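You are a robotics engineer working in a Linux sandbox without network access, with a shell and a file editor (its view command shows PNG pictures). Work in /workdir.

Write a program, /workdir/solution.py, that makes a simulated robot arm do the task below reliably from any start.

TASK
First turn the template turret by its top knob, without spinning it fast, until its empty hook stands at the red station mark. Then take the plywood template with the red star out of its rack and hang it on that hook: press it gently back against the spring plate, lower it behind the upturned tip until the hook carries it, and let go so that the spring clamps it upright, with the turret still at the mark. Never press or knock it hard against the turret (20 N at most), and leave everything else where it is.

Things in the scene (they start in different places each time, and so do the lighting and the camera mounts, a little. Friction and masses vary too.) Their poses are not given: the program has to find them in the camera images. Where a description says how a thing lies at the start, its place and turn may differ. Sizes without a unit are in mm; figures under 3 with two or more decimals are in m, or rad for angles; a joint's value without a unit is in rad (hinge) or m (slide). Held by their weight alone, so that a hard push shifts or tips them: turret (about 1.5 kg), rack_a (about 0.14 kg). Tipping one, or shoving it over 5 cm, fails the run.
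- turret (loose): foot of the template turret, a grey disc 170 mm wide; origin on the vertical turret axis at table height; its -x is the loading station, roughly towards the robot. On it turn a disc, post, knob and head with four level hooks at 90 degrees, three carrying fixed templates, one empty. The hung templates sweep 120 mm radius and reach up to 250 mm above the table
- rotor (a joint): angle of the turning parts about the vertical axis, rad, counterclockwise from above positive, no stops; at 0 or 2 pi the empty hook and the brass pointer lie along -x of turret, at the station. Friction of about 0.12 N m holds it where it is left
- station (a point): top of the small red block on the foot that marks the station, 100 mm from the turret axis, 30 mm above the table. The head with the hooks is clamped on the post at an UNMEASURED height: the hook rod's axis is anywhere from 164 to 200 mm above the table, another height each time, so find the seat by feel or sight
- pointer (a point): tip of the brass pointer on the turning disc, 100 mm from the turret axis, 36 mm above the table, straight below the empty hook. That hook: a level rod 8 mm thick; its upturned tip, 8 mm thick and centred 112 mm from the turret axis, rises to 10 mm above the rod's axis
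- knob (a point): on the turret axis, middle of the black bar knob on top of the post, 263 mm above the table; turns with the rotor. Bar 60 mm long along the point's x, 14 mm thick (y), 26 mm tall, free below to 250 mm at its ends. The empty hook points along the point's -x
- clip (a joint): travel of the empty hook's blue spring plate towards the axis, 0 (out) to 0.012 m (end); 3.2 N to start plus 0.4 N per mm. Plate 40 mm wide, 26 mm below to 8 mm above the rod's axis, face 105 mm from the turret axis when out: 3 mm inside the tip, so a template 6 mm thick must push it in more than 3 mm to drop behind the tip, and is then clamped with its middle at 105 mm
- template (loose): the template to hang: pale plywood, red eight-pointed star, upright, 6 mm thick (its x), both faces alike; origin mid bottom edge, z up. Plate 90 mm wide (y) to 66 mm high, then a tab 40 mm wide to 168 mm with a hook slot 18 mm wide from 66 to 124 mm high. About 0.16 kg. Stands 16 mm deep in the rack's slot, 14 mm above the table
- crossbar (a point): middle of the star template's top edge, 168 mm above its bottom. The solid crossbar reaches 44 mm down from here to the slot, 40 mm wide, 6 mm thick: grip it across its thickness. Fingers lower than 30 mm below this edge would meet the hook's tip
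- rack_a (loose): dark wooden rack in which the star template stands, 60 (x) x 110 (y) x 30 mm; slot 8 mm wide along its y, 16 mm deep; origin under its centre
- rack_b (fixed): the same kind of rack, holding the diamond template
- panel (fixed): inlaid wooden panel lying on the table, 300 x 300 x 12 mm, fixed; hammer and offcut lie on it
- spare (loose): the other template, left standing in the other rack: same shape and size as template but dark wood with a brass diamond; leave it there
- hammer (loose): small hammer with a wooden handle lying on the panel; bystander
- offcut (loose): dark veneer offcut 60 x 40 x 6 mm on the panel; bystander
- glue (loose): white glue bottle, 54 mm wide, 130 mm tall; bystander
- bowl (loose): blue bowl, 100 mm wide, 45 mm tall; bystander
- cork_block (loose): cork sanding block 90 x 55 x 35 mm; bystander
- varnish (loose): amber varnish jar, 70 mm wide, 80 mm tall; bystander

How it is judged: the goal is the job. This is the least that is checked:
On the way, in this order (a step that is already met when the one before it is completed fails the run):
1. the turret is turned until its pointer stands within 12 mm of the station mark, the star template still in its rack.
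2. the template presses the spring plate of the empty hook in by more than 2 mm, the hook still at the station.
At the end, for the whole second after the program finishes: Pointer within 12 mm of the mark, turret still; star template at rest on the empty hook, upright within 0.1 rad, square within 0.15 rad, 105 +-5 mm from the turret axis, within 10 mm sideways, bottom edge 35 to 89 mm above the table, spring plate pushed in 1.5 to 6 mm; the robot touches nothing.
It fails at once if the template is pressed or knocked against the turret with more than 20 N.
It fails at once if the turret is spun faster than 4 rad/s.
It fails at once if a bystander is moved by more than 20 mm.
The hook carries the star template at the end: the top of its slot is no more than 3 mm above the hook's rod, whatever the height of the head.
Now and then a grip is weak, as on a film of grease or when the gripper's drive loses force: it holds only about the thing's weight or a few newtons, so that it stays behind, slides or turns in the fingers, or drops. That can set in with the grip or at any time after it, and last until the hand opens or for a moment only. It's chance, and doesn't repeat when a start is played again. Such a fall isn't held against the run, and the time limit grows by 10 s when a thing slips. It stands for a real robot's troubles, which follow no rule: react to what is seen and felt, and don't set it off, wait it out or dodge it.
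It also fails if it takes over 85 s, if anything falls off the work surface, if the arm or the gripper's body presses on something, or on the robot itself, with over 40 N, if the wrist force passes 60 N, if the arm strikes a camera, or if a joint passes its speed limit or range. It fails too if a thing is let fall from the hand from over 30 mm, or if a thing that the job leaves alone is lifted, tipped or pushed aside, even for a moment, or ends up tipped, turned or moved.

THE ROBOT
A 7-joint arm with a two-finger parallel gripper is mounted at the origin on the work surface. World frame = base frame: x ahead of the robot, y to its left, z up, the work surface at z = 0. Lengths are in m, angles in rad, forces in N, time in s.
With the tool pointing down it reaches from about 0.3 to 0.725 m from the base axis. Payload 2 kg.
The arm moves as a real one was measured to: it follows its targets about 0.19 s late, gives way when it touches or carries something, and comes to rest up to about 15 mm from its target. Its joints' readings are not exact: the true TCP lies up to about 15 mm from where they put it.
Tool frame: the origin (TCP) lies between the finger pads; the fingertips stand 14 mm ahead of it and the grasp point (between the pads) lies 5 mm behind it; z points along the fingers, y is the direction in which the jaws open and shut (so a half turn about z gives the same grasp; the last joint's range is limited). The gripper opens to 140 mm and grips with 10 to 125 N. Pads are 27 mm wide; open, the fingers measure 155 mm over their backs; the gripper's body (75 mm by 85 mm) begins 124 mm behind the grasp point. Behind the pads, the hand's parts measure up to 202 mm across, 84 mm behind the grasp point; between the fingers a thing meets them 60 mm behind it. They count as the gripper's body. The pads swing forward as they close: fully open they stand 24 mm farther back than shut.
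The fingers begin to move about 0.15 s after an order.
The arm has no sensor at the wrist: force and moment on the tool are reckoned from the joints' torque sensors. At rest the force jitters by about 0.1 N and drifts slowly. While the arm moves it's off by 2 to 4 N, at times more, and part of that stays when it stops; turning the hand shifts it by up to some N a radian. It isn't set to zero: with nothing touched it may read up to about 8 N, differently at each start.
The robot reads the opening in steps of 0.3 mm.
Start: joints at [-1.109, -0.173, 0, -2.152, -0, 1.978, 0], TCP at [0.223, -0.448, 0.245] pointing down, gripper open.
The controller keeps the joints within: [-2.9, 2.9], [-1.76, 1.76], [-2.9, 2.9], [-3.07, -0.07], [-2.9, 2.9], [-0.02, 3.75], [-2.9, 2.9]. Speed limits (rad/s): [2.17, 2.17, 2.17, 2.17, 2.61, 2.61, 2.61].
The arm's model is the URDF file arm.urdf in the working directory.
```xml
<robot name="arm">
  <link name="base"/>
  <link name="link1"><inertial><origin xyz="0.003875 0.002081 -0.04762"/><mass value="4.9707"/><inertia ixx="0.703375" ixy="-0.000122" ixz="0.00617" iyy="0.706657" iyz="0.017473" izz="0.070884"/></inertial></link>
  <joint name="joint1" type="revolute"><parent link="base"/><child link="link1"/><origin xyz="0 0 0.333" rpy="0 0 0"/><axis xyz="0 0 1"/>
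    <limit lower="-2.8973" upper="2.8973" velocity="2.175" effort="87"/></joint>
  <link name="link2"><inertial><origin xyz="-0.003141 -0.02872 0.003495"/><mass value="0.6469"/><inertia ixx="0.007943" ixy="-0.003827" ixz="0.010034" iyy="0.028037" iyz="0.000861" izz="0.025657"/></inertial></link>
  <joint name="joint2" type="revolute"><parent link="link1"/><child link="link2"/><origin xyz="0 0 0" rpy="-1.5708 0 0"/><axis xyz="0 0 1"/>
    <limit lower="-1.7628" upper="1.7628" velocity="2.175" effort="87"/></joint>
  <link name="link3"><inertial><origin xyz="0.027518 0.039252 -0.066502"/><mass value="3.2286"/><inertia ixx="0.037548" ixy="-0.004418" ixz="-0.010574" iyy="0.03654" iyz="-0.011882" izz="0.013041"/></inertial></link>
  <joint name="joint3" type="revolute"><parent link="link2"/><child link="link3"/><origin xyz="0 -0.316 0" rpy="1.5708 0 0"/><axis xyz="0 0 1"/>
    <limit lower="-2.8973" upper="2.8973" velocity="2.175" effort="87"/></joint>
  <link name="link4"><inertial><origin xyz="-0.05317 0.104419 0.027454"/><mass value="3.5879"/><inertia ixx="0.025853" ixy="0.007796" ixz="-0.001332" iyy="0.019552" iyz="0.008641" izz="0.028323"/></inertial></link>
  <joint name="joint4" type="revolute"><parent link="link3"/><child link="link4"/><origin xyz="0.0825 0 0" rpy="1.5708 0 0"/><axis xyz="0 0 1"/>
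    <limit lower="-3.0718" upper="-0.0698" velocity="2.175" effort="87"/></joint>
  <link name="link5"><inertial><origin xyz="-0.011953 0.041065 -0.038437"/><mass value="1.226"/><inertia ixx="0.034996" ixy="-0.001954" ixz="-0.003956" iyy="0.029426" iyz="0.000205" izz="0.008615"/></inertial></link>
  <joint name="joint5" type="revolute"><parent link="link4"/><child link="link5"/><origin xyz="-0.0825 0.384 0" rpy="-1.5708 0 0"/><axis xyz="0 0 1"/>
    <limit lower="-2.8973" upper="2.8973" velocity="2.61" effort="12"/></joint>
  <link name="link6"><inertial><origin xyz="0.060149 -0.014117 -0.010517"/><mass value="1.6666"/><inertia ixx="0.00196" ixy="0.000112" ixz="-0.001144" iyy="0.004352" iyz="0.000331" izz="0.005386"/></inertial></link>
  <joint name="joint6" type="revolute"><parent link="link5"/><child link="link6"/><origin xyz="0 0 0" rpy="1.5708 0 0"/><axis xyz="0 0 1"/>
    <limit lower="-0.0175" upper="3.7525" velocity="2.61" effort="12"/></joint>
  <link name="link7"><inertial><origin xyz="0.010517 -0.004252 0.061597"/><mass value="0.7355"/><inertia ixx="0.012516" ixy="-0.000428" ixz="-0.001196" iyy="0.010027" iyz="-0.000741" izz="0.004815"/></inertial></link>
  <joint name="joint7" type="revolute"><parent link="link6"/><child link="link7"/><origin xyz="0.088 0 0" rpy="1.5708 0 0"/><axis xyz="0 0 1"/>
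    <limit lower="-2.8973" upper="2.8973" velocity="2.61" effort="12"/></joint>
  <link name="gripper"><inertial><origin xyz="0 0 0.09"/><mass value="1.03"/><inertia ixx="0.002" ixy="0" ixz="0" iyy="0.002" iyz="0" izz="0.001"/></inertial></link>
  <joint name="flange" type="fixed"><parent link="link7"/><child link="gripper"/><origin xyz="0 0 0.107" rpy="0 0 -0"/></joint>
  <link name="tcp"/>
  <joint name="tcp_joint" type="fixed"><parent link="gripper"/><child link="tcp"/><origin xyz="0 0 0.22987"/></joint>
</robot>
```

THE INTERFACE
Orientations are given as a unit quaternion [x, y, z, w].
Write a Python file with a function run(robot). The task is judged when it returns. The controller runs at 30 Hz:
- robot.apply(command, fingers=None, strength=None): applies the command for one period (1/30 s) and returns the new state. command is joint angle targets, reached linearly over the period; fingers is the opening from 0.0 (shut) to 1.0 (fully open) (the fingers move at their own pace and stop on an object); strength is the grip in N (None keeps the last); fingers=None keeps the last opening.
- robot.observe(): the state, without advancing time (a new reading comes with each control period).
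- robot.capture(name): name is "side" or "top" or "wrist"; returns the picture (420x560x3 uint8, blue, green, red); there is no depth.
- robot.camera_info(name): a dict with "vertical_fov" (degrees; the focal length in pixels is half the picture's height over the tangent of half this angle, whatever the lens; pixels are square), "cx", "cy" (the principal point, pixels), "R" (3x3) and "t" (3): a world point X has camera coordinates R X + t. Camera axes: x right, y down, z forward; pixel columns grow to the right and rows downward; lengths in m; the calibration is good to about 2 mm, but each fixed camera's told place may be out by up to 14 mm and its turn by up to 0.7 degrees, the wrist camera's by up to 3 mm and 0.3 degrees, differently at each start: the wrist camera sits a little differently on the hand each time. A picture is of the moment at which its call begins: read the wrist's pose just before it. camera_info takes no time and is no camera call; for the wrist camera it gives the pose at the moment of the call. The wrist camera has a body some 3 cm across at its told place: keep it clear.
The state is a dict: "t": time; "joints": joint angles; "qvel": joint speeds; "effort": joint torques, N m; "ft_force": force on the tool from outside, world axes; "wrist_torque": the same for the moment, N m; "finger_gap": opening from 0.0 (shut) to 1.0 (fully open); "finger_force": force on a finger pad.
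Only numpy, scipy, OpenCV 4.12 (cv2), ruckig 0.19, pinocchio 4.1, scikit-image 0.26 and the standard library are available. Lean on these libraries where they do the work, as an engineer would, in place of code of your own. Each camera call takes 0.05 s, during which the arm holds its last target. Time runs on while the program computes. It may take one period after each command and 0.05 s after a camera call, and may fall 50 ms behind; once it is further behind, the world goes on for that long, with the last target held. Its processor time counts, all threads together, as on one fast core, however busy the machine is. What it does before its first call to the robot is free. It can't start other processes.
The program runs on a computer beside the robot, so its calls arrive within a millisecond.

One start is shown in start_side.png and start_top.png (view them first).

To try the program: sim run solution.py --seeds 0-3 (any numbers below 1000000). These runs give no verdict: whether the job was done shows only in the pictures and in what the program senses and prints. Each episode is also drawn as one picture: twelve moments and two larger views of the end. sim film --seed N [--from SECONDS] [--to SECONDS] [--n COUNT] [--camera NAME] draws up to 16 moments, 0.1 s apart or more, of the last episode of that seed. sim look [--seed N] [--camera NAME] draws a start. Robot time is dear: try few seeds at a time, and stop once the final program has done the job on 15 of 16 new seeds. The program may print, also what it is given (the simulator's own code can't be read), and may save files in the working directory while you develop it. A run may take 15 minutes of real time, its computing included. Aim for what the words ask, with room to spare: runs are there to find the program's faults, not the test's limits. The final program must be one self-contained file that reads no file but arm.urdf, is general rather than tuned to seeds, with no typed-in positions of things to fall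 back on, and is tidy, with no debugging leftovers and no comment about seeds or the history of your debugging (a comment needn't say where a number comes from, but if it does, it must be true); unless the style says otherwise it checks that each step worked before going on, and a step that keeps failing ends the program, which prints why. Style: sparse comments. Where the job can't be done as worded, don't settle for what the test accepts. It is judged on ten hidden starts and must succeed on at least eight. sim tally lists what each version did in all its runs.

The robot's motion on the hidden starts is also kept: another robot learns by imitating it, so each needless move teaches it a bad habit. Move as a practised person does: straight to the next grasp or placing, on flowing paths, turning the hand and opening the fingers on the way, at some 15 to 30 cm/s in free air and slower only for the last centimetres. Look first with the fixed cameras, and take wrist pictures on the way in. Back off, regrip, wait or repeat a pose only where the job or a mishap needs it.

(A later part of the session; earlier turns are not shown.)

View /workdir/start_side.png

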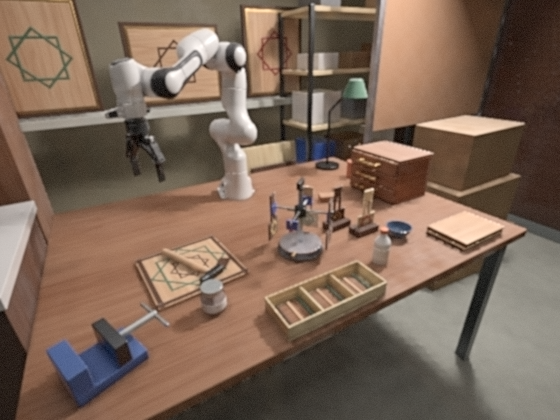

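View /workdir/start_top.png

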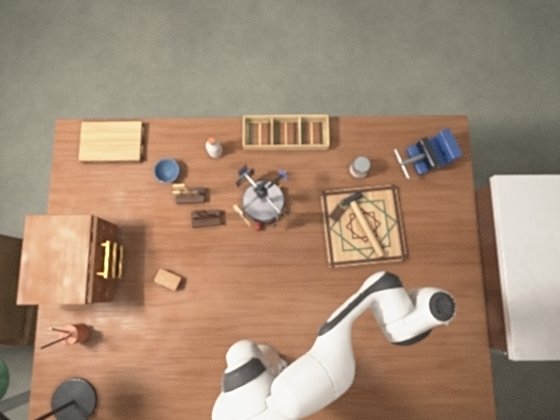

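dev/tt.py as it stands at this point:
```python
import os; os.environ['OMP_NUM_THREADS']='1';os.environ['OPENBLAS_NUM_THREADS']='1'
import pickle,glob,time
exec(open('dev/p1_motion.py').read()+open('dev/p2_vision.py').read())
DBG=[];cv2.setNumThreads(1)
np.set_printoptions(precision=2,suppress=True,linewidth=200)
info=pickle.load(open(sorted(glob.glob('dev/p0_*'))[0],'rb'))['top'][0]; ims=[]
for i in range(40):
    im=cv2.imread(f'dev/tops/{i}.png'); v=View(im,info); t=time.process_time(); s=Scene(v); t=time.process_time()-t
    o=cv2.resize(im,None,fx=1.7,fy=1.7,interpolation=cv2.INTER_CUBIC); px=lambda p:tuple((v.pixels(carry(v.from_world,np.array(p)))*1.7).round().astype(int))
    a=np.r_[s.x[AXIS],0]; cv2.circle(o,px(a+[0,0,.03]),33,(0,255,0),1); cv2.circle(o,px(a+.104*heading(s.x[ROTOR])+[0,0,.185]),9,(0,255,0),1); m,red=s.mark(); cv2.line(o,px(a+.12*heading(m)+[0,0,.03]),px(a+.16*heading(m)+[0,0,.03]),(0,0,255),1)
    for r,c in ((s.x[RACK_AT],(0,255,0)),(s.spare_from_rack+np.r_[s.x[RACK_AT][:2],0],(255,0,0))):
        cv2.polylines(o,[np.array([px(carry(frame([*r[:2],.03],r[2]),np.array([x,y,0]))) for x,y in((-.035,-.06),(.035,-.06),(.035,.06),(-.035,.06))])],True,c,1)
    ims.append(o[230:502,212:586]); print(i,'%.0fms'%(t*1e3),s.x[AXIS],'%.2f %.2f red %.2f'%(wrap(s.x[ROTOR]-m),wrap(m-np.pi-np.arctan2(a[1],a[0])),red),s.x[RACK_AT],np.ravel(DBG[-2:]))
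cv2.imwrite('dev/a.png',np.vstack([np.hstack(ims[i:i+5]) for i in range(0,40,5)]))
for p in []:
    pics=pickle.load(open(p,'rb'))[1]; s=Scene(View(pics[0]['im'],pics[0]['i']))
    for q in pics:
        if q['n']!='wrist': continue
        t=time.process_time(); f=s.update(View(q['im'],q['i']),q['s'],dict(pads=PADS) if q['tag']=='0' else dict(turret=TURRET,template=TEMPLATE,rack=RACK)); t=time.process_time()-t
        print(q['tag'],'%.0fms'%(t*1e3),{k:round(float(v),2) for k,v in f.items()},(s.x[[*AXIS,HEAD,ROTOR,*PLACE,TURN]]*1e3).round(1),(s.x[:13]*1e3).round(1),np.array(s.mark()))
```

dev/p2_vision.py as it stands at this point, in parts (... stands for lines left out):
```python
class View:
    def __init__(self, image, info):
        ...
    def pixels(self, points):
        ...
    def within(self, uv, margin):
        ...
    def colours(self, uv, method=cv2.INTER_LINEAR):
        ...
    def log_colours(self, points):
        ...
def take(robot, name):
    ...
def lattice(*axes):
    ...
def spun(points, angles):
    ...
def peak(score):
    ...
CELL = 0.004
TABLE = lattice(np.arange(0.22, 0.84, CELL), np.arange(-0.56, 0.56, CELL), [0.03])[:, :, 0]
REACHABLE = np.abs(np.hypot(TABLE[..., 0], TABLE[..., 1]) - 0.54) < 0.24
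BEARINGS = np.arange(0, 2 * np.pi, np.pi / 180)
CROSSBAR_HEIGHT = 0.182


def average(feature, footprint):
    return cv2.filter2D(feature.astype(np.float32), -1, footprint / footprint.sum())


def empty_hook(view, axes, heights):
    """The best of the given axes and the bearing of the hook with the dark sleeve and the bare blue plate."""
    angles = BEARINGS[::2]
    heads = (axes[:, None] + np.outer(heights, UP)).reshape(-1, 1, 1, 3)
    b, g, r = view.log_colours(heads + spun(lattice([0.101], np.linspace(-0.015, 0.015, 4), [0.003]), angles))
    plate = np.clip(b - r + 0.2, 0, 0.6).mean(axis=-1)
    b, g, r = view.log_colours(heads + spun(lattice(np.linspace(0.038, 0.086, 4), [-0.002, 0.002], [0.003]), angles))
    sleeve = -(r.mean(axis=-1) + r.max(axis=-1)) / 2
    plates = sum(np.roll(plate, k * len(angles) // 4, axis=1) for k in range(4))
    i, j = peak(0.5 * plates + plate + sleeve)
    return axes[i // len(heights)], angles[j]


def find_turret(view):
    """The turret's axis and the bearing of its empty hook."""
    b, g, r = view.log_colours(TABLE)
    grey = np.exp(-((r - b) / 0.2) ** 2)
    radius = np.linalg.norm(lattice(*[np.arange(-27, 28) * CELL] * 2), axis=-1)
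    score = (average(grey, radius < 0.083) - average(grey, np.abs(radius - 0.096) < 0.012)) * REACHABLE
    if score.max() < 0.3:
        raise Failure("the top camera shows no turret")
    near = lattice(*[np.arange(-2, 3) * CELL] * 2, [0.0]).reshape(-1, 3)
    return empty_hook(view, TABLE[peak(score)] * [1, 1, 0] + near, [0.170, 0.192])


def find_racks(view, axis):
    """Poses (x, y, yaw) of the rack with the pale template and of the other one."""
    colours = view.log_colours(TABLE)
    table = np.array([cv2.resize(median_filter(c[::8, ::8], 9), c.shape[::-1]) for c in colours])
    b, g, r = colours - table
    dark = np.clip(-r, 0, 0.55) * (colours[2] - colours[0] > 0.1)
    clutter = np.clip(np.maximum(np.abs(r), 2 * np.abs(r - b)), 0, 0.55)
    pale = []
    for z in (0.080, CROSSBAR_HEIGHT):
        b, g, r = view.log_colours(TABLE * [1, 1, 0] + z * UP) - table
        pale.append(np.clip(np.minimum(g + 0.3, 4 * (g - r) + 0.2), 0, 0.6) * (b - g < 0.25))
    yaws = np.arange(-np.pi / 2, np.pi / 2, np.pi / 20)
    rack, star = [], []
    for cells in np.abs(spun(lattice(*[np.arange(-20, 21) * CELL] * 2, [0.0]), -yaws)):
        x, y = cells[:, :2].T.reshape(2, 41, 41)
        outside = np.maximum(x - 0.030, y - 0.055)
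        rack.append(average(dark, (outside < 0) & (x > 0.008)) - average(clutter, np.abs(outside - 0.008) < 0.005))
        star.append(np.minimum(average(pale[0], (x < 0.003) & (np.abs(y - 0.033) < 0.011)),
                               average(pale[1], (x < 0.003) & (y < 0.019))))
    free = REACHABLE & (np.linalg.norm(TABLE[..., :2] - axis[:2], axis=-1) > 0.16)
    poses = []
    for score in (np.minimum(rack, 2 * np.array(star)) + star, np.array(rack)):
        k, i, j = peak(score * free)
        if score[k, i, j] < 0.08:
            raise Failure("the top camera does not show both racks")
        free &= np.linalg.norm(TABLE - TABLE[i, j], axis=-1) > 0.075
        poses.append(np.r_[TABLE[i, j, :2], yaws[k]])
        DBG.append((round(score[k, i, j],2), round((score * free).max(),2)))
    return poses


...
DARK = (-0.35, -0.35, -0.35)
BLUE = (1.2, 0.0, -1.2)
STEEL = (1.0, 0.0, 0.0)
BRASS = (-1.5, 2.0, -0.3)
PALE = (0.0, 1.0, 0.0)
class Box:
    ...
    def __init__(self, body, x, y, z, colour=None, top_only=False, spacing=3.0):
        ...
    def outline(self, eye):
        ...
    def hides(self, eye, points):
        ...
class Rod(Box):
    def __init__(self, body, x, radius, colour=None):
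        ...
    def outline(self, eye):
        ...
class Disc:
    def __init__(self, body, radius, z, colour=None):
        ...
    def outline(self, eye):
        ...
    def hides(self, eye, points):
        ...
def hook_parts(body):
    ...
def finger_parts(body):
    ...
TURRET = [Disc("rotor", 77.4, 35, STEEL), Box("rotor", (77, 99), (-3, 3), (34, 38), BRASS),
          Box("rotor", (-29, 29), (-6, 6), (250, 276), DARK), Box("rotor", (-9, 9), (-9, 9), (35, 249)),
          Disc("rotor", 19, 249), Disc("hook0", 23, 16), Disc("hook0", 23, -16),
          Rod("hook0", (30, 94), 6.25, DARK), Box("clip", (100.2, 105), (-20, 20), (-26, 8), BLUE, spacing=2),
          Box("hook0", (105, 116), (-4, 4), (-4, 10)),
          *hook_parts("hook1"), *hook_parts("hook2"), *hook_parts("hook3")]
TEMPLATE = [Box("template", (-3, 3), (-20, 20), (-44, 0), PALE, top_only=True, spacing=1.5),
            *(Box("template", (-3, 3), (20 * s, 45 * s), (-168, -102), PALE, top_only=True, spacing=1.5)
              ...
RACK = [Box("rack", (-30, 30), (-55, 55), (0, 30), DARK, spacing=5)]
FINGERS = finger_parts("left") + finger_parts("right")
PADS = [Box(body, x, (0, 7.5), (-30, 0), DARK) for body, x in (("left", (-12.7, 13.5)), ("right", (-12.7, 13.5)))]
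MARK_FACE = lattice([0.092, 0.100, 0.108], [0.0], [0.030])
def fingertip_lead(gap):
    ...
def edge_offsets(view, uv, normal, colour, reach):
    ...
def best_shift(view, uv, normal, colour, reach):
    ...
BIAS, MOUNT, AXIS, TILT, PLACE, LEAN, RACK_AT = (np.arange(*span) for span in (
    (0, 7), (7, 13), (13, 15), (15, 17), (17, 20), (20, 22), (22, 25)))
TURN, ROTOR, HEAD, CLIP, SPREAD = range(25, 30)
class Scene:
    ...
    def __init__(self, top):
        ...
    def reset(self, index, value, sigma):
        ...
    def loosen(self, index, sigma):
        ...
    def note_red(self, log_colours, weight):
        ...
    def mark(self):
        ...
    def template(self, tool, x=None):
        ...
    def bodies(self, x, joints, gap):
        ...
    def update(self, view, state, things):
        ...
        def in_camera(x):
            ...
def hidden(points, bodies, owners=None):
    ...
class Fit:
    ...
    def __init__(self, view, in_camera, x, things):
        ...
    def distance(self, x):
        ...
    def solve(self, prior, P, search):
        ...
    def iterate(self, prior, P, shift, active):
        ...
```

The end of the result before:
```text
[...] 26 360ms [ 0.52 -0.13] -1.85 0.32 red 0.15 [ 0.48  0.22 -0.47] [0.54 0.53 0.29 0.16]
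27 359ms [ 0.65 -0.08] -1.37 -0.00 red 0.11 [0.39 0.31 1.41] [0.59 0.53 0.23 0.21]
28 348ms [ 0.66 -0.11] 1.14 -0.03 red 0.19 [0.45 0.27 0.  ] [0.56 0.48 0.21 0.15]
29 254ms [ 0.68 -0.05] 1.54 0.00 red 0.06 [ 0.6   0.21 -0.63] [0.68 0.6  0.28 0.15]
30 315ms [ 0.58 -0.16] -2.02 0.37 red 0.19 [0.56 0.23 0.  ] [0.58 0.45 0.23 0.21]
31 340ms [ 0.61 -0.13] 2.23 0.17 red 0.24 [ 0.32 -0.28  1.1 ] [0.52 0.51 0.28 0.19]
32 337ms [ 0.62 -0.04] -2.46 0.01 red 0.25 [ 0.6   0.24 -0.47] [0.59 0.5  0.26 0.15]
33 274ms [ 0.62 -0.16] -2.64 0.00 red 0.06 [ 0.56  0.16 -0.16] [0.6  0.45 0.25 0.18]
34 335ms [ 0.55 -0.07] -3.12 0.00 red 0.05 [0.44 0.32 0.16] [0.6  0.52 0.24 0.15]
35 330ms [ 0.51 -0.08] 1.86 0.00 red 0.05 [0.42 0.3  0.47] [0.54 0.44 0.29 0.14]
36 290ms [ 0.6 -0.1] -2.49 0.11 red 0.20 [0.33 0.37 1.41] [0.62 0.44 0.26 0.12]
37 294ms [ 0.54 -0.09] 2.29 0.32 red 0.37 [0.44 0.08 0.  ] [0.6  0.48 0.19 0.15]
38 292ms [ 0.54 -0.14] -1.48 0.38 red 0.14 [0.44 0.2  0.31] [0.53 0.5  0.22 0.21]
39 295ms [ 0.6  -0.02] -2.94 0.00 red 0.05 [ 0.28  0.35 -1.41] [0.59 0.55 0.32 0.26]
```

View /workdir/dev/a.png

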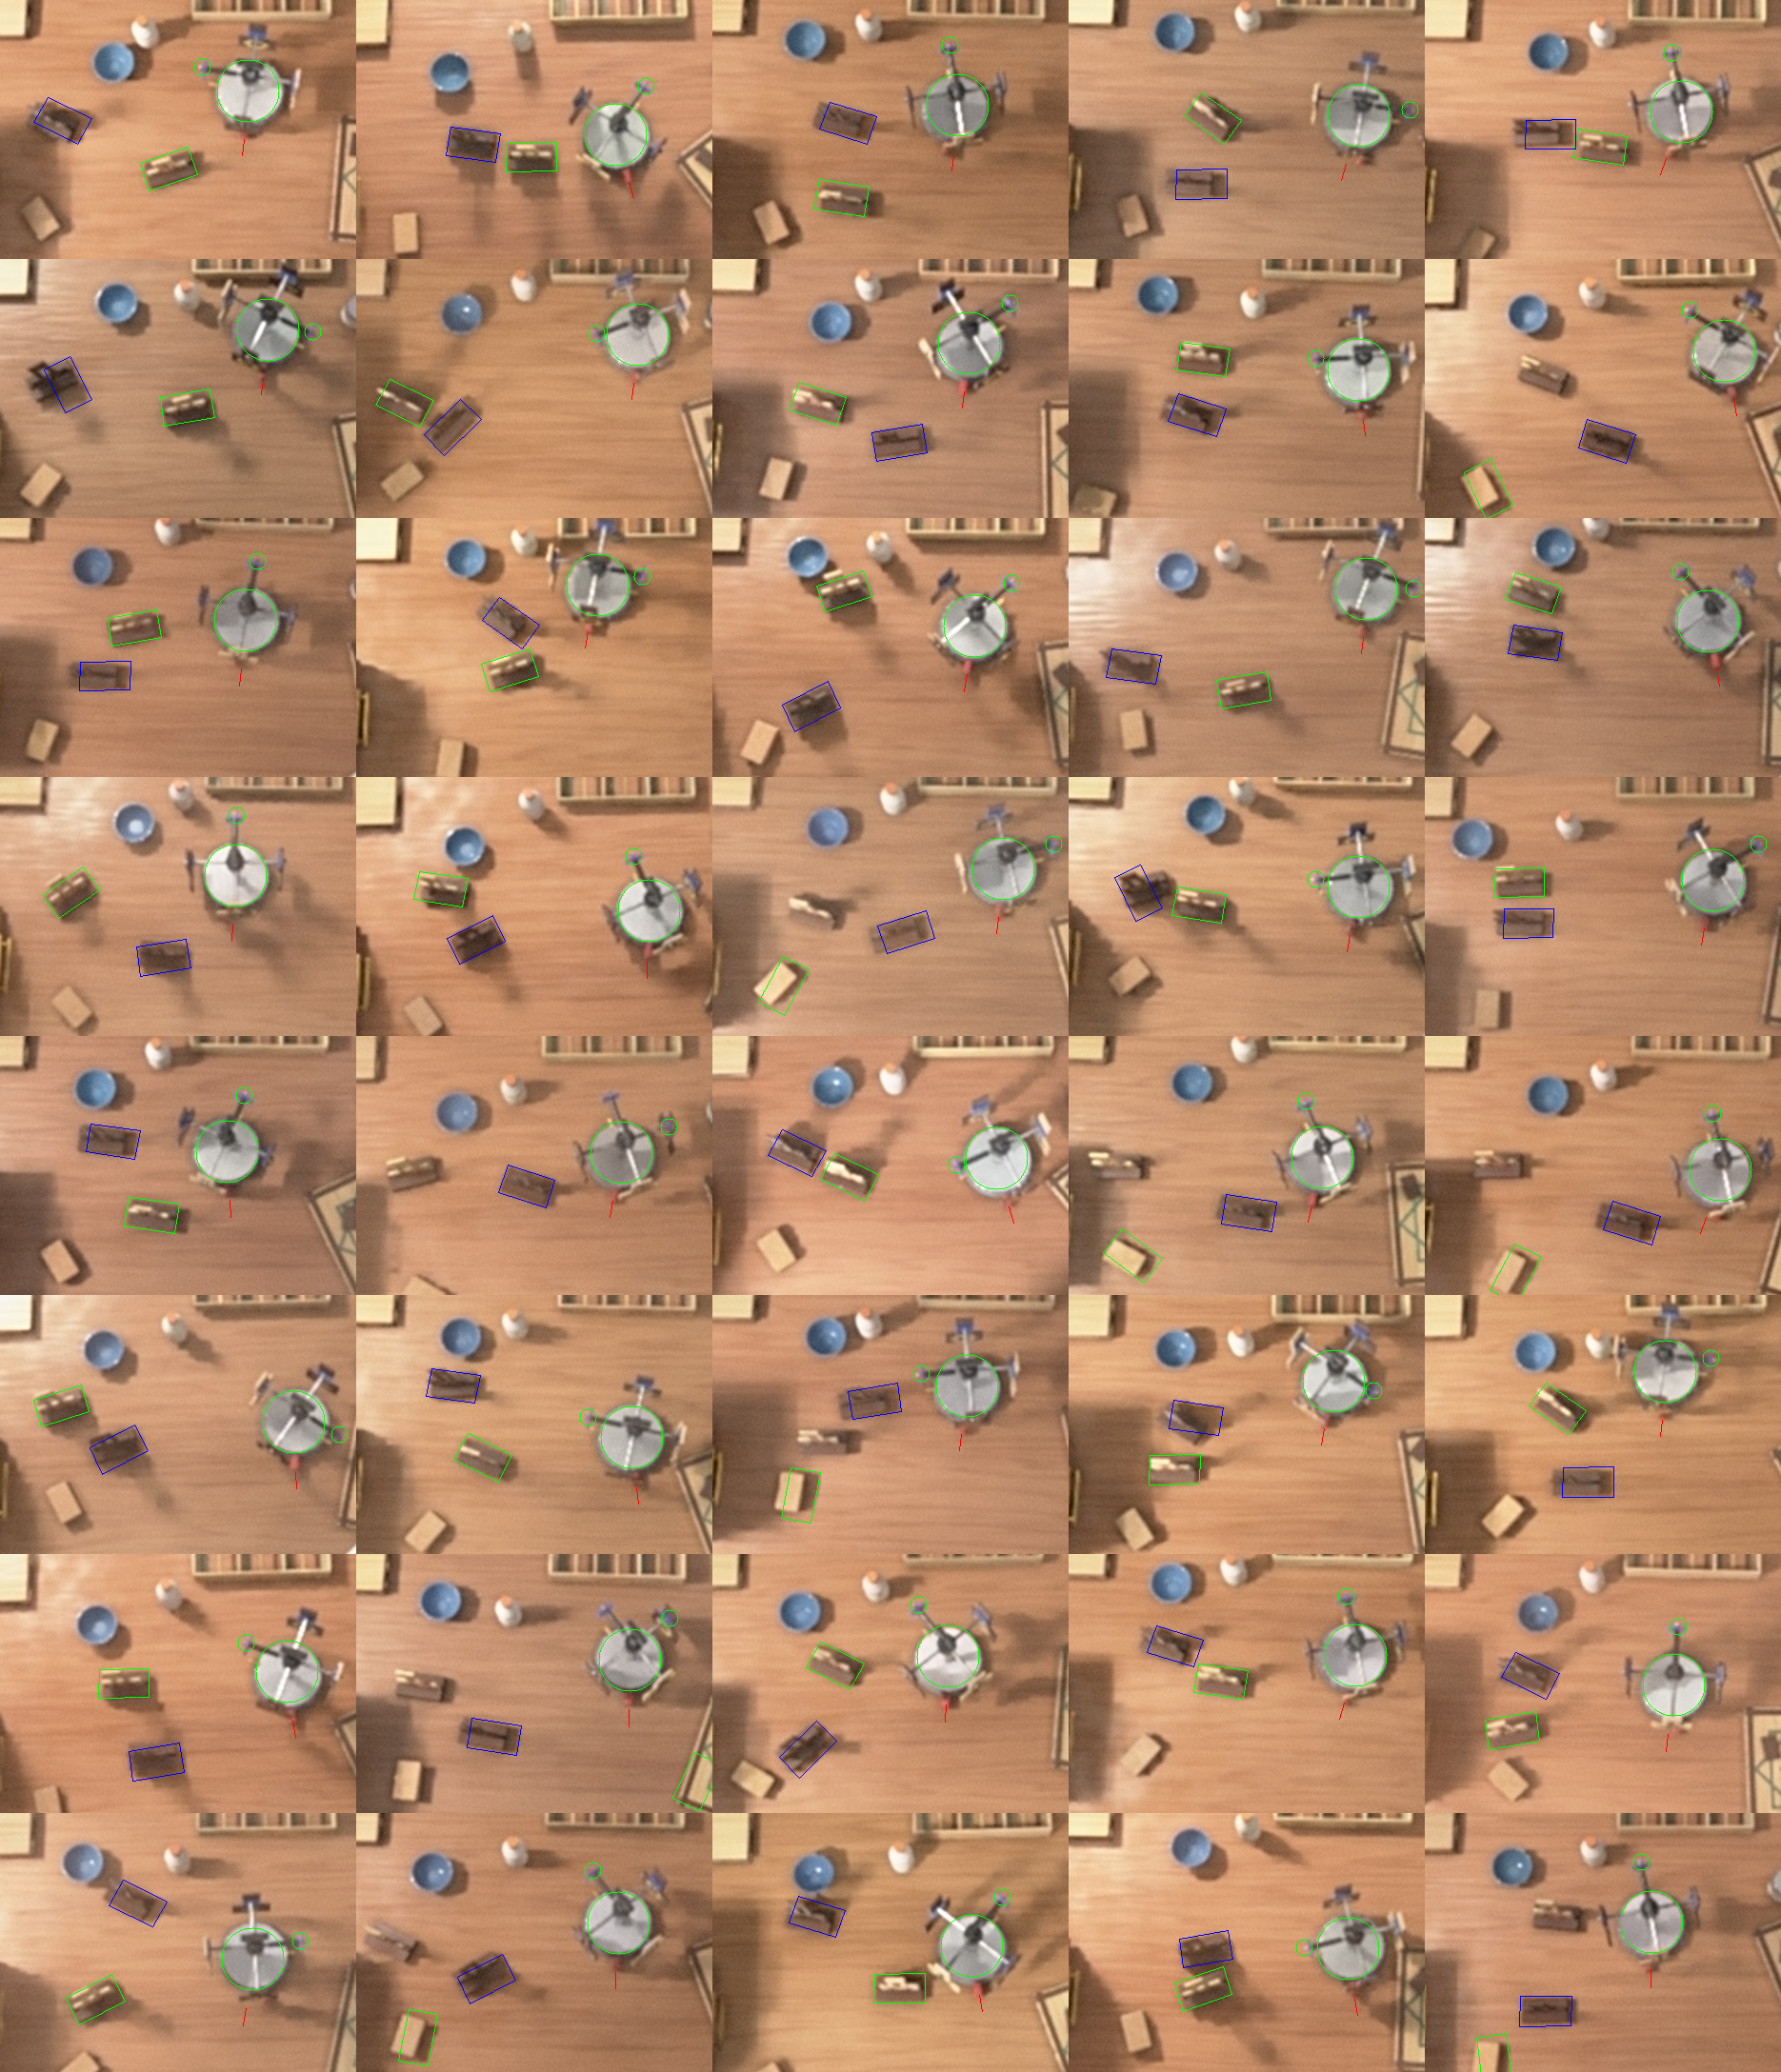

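```bash
cd /workdir; python -c "
import cv2,numpy as np
ims=[cv2.resize(cv2.imread(f'dev/tops/{i}.png')[150:250,235:345],None,fx=5,fy=5,interpolation=cv2.INTER_CUBIC) for i in (21,31,3,17,25,13)]
cv2.imwrite('dev/a.png',np.vstack([np.hstack(ims[:3]),np.hstack(ims[3:])]))
"
```

View /workdir/dev/a.png

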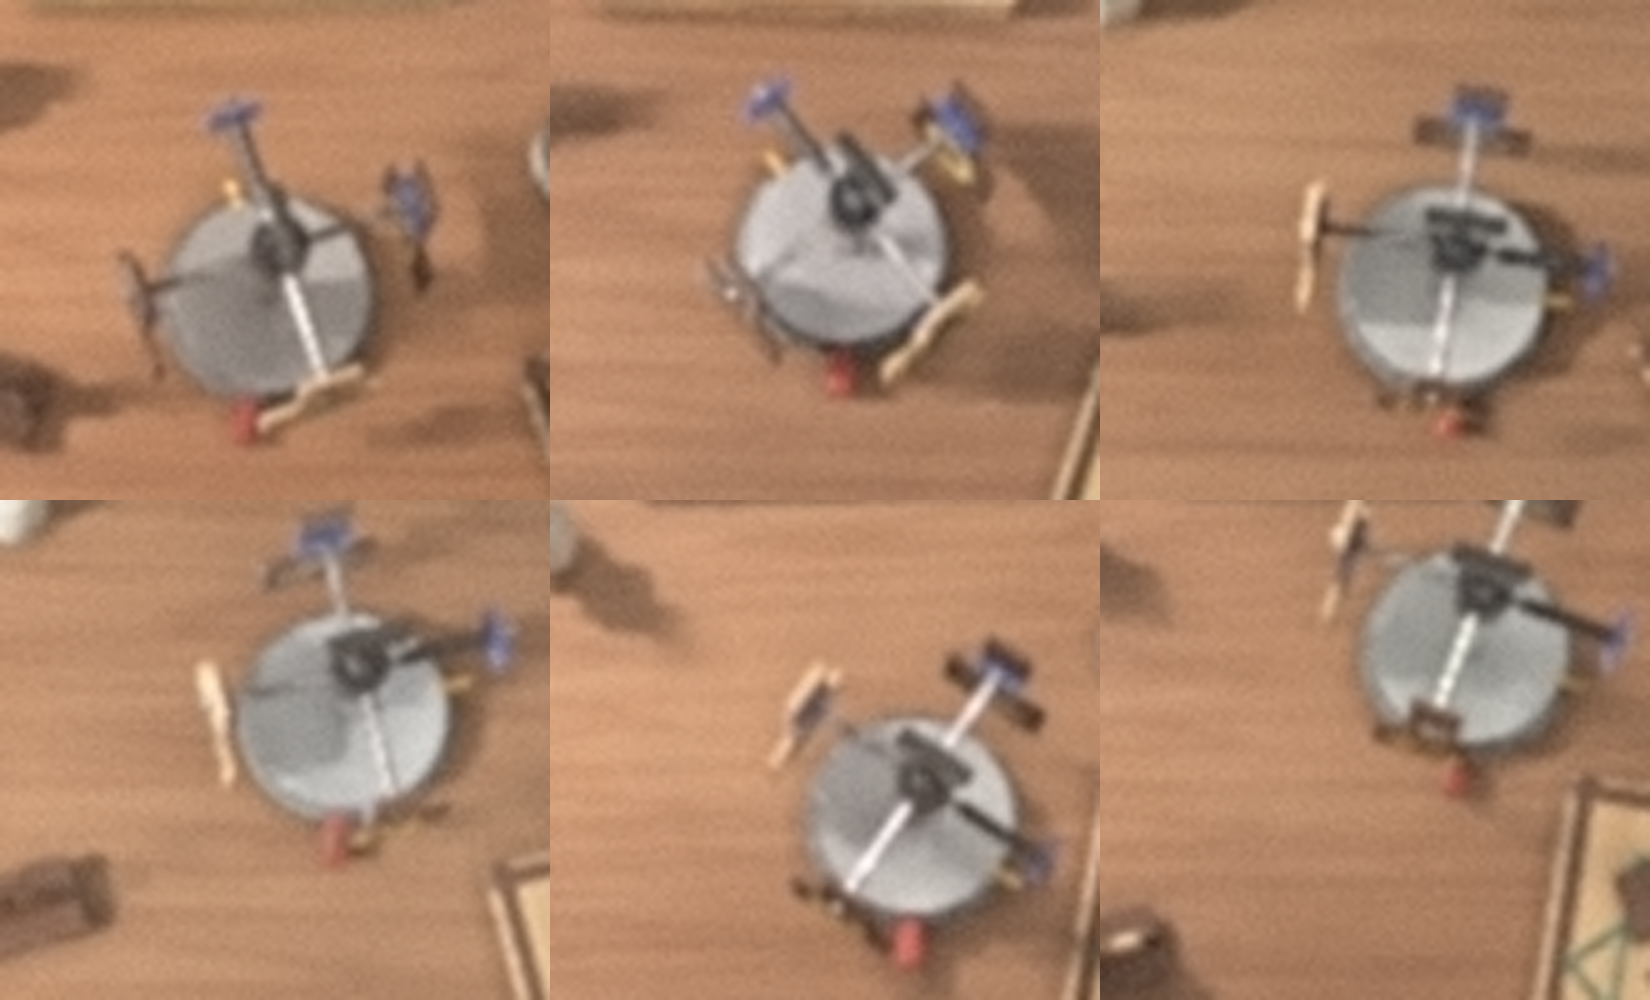

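```bash
cd /workdir; python - <<'E'
s=open('dev/p2_vision.py').read()
a=s.index("def empty_hook("); b=s.index("def find_racks")
s=s[:a]+'''def find_turret(view):
    """The turret's axis and the bearing of its empty hook."""
    b, g, r = view.log_colours(TABLE)
    grey = np.exp(-((r - b) / 0.2) ** 2)
    radius = np.linalg.norm(lattice(*[np.arange(-27, 28) * CELL] * 2), axis=-1)
    score = (average(grey, radius < 0.083) - average(grey, np.abs(radius - 0.096) < 0.012)) * REACHABLE
    if score.max() < 0.3:
        raise Failure("the top camera shows no turret")
    axes = TABLE[peak(score)] * [1, 1, 0] + lattice(*[np.arange(-2, 3) * CELL] * 2, [0.0]).reshape(-1, 3)
    angles = BEARINGS[::2]

    def around(x, y, z):
        return view.log_colours(axes[:, None, None] + spun(lattice(x, y, z), angles))

    def quarter(score, k):
        return np.roll(score, k * len(angles) // 4, axis=1)

    b, g, r = around([0.101], [-0.014, -0.005, 0.005, 0.014], [0.185])
    plate = np.clip(b - r + 0.2, 0, 0.6).mean(axis=-1)
    b, g, r = around(np.linspace(0.038, 0.086, 5), [0.0], [0.185])
    sleeve = -r.mean(axis=-1)
    b, g, r = around([0.088, 0.096], [0.0], [0.036])
    pointer = np.clip(2 * g - r - b, 0, 0.4).mean(axis=-1)
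    b, g, r = around([0.105], [-0.038, -0.028, 0.028, 0.038], [0.125])
    shoulders = g.mean(axis=-1)
    # Opposite the empty hook hangs a pale template, beside it two dark ones.
    hung = quarter(shoulders, 2) - (quarter(shoulders, 1) + quarter(shoulders, 3)) / 2
    score = 0.5 * sum(quarter(plate, k) for k in range(4)) + plate + sleeve + 1.5 * pointer + 0.7 * hung
    i, j = peak(score)
    DBG.append((round(score.max() - score[:, np.abs(wrap(angles - angles[j])) > .5].max(), 2), 0))
    return axes[i], angles[j]


'''+s[b:]
s=s.replace('''        pale.append(np.clip(np.minimum(g + 0.3, 4 * (g - r) + 0.2), 0, 0.6) * (b - g < 0.25))
''','''        ridge = cv2.morphologyEx(g, cv2.MORPH_TOPHAT, np.ones((7, 7)))
        pale.append(np.clip(np.minimum(ridge, 4 * (g - r) + 0.2), 0, 0.6) * (b - g < 0.25))
''')
s=s.replace("(np.minimum(rack, 2 * np.array(star)) + star, np.array(rack))","(np.sqrt(np.maximum(rack, 0) * np.maximum(star, 0)), np.array(rack))")
open('dev/p2_vision.py','w').write(s)
s=open('dev/tt.py').read()
s=s.replace("DBG[-2:]","DBG[-3:]")
open('dev/tt.py','w').write(s)
E
python dev/tt.py
```

View /workdir/dev/a.png

```text
0 291ms [ 0.64 -0.07] -1.60 -0.03 red 0.14 [0.46 0.13 0.31] [0.74 0.   0.23 0.11 0.2  0.16]
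1 252ms [ 0.54 -0.1 ] 2.29 0.40 red 0.32 [0.49 0.11 0.  ] [0.37 0.   0.21 0.13 0.29 0.18]
2 239ms [ 0.61 -0.06] -2.95 0.00 red 0.08 [ 0.39  0.21 -0.16] [0.04 0.   0.28 0.12 0.28 0.16]
3 257ms [ 0.58 -0.16] 1.38 0.32 red 0.10 [ 0.58  0.18 -0.79] [1.03 0.   0.22 0.09 0.23 0.14]
4 245ms [ 0.6  -0.08] -2.68 -0.15 red 0.09 [ 0.51  0.11 -0.16] [0.16 0.   0.17 0.14 0.26 0.12]
5 243ms [ 0.69 -0.11] 1.20 0.08 red 0.16 [0.56 0.39 0.63] [0.91 0.   0.25 0.22 0.26 0.2 ]
6 253ms [ 0.68 -0.15] -1.12 0.11 red 0.22 [ 0.52  0.41 -0.47] [0.61 0.   0.21 0.15 0.25 0.14]
7 252ms [ 0.66 -0.09] 2.22 0.01 red 0.37 [ 0.51  0.25 -0.47] [1.2  0.   0.19 0.11 0.25 0.13]
8 253ms [ 0.59 -0.16] -1.65 0.39 red 0.19 [ 0.49  0.24 -0.47] [0.67 0.   0.2  0.2  0.19 0.18]
9 256ms [ 0.64 -0.19] -2.29 0.45 red 0.25 [ 0.58  0.23 -0.79] [0.72 0.   0.16 0.16 0.3  0.19]
10 240ms [ 0.62 -0.06] 3.04 0.00 red 0.04 [0.6  0.21 0.16] [0.64 0.   0.19 0.12 0.25 0.12]
11 246ms [ 0.71 -0.05] 1.57 -0.13 red 0.10 [0.49 0.14 0.79] [0.93 0.   0.16 0.1  0.25 0.13]
12 249ms [ 0.6 -0.1] 2.45 -0.01 red 0.31 [0.69 0.22 0.63] [0.55 0.   0.18 0.17 0.24 0.16]
13 261ms [ 0.7  -0.18] 1.27 0.21 red 0.12 [0.44 0.1  0.79] [0.78 0.   0.19 0.1  0.23 0.15]
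14 264ms [ 0.62 -0.15] -2.60 0.39 red 0.35 [0.56 0.26 0.16] [0.62 0.   0.19 0.17 0.25 0.22]
15 245ms [ 0.63 -0.04] -3.08 0.00 red 0.02 [0.58 0.33 1.41] [0.19 0.   0.17 0.16 0.27 0.22]
16 247ms [ 0.54 -0.17] -2.67 0.26 red 0.25 [0.46 0.23 0.  ] [0.37 0.   0.23 0.2  0.26 0.25]
17 247ms [ 0.64 -0.17] 1.91 0.16 red 0.15 [ 0.54  0.27 -0.47] [0.98 0.   0.2  0.11 0.23 0.17]
18 249ms [ 0.6  -0.17] -1.23 0.07 red 0.16 [ 0.54  0.16 -0.63] [0.29 0.   0.2  0.18 0.24 0.16]
19 248ms [ 0.61 -0.16] 2.32 0.04 red 0.26 [0.62 0.3  0.  ] [1.14 0.   0.19 0.12 0.23 0.17]
20 253ms [ 0.59 -0.02] 2.68 0.07 red 0.13 [ 0.44  0.16 -0.16] [0.85 0.   0.28 0.11 0.31 0.15]
21 249ms [ 0.58 -0.11] -2.62 -0.05 red 0.23 [0.54 0.39 0.31] [0.05 0.   0.17 0.16 0.27 0.12]
22 255ms [ 0.56 -0.15] -1.38 0.49 red 0.14 [ 0.53  0.2  -0.47] [0.7  0.   0.27 0.17 0.2  0.15]
23 249ms [ 0.57 -0.08] -2.55 -0.10 red 0.31 [ 0.54  0.35 -0.47] [0.13 0.   0.13 0.12 0.26 0.16]
24 252ms [ 0.54 -0.17] -2.66 0.00 red 0.04 [ 0.42  0.06 -0.31] [0.33 0.   0.19 0.18 0.23 0.17]
25 257ms [ 0.56 -0.18] 0.97 0.32 red 0.27 [ 0.58  0.36 -0.63] [0.8  0.   0.18 0.16 0.24 0.22]
26 270ms [ 0.52 -0.13] -1.89 0.32 red 0.13 [ 0.47  0.22 -0.47] [0.37 0.   0.29 0.17 0.29 0.14]
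27 271ms [ 0.64 -0.08] -1.40 -0.00 red 0.14 [0.52 0.19 0.16] [0.52 0.   0.14 0.1  0.23 0.12]
28 258ms [ 0.66 -0.11] 1.15 -0.04 red 0.18 [0.45 0.24 0.  ] [0.25 0.   0.16 0.15 0.21 0.11]
29 261ms [ 0.68 -0.05] 1.47 0.00 red 0.06 [ 0.59  0.2  -0.79] [0.65 0.   0.25 0.18 0.28 0.15]
30 262ms [ 0.58 -0.16] -1.99 0.34 red 0.20 [0.42 0.56 0.  ] [0.49 0.   0.21 0.18 0.23 0.23]
31 252ms [ 0.61 -0.13] -2.52 0.18 red 0.27 [ 0.55  0.36 -0.16] [0.03 0.   0.14 0.11 0.28 0.13]
32 258ms [ 0.62 -0.04] -2.39 -0.02 red 0.27 [ 0.6   0.23 -0.47] [0.23 0.   0.24 0.18 0.26 0.15]
33 269ms [ 0.62 -0.16] -2.72 0.00 red 0.05 [ 0.56  0.16 -0.16] [0.16 0.   0.19 0.12 0.25 0.18]
34 300ms [ 0.55 -0.07] -3.09 0.00 red 0.05 [ 0.44  0.26 -0.47] [0.69 0.   0.17 0.15 0.24 0.09]
35 266ms [ 0.52 -0.08] 1.79 0.00 red 0.05 [0.41 0.28 0.79] [0.68 0.   0.2  0.13 0.29 0.14]
36 260ms [ 0.6 -0.1] -2.38 0.07 red 0.20 [ 0.46  0.23 -0.16] [0.15 0.   0.18 0.12 0.12 0.12]
37 252ms [ 0.54 -0.09] 2.29 0.32 red 0.38 [0.45 0.08 0.  ] [0.77 0.   0.24 0.17 0.19 0.15]
38 254ms [ 0.54 -0.14] -1.41 0.35 red 0.13 [ 0.42  0.21 -0.47] [0.39 0.   0.16 0.15 0.22 0.21]
39 262ms [ 0.6  -0.02] -2.94 0.00 red 0.07 [ 0.62  0.22 -0.16] [0.34 0.   0.22 0.13 0.32 0.14]
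```

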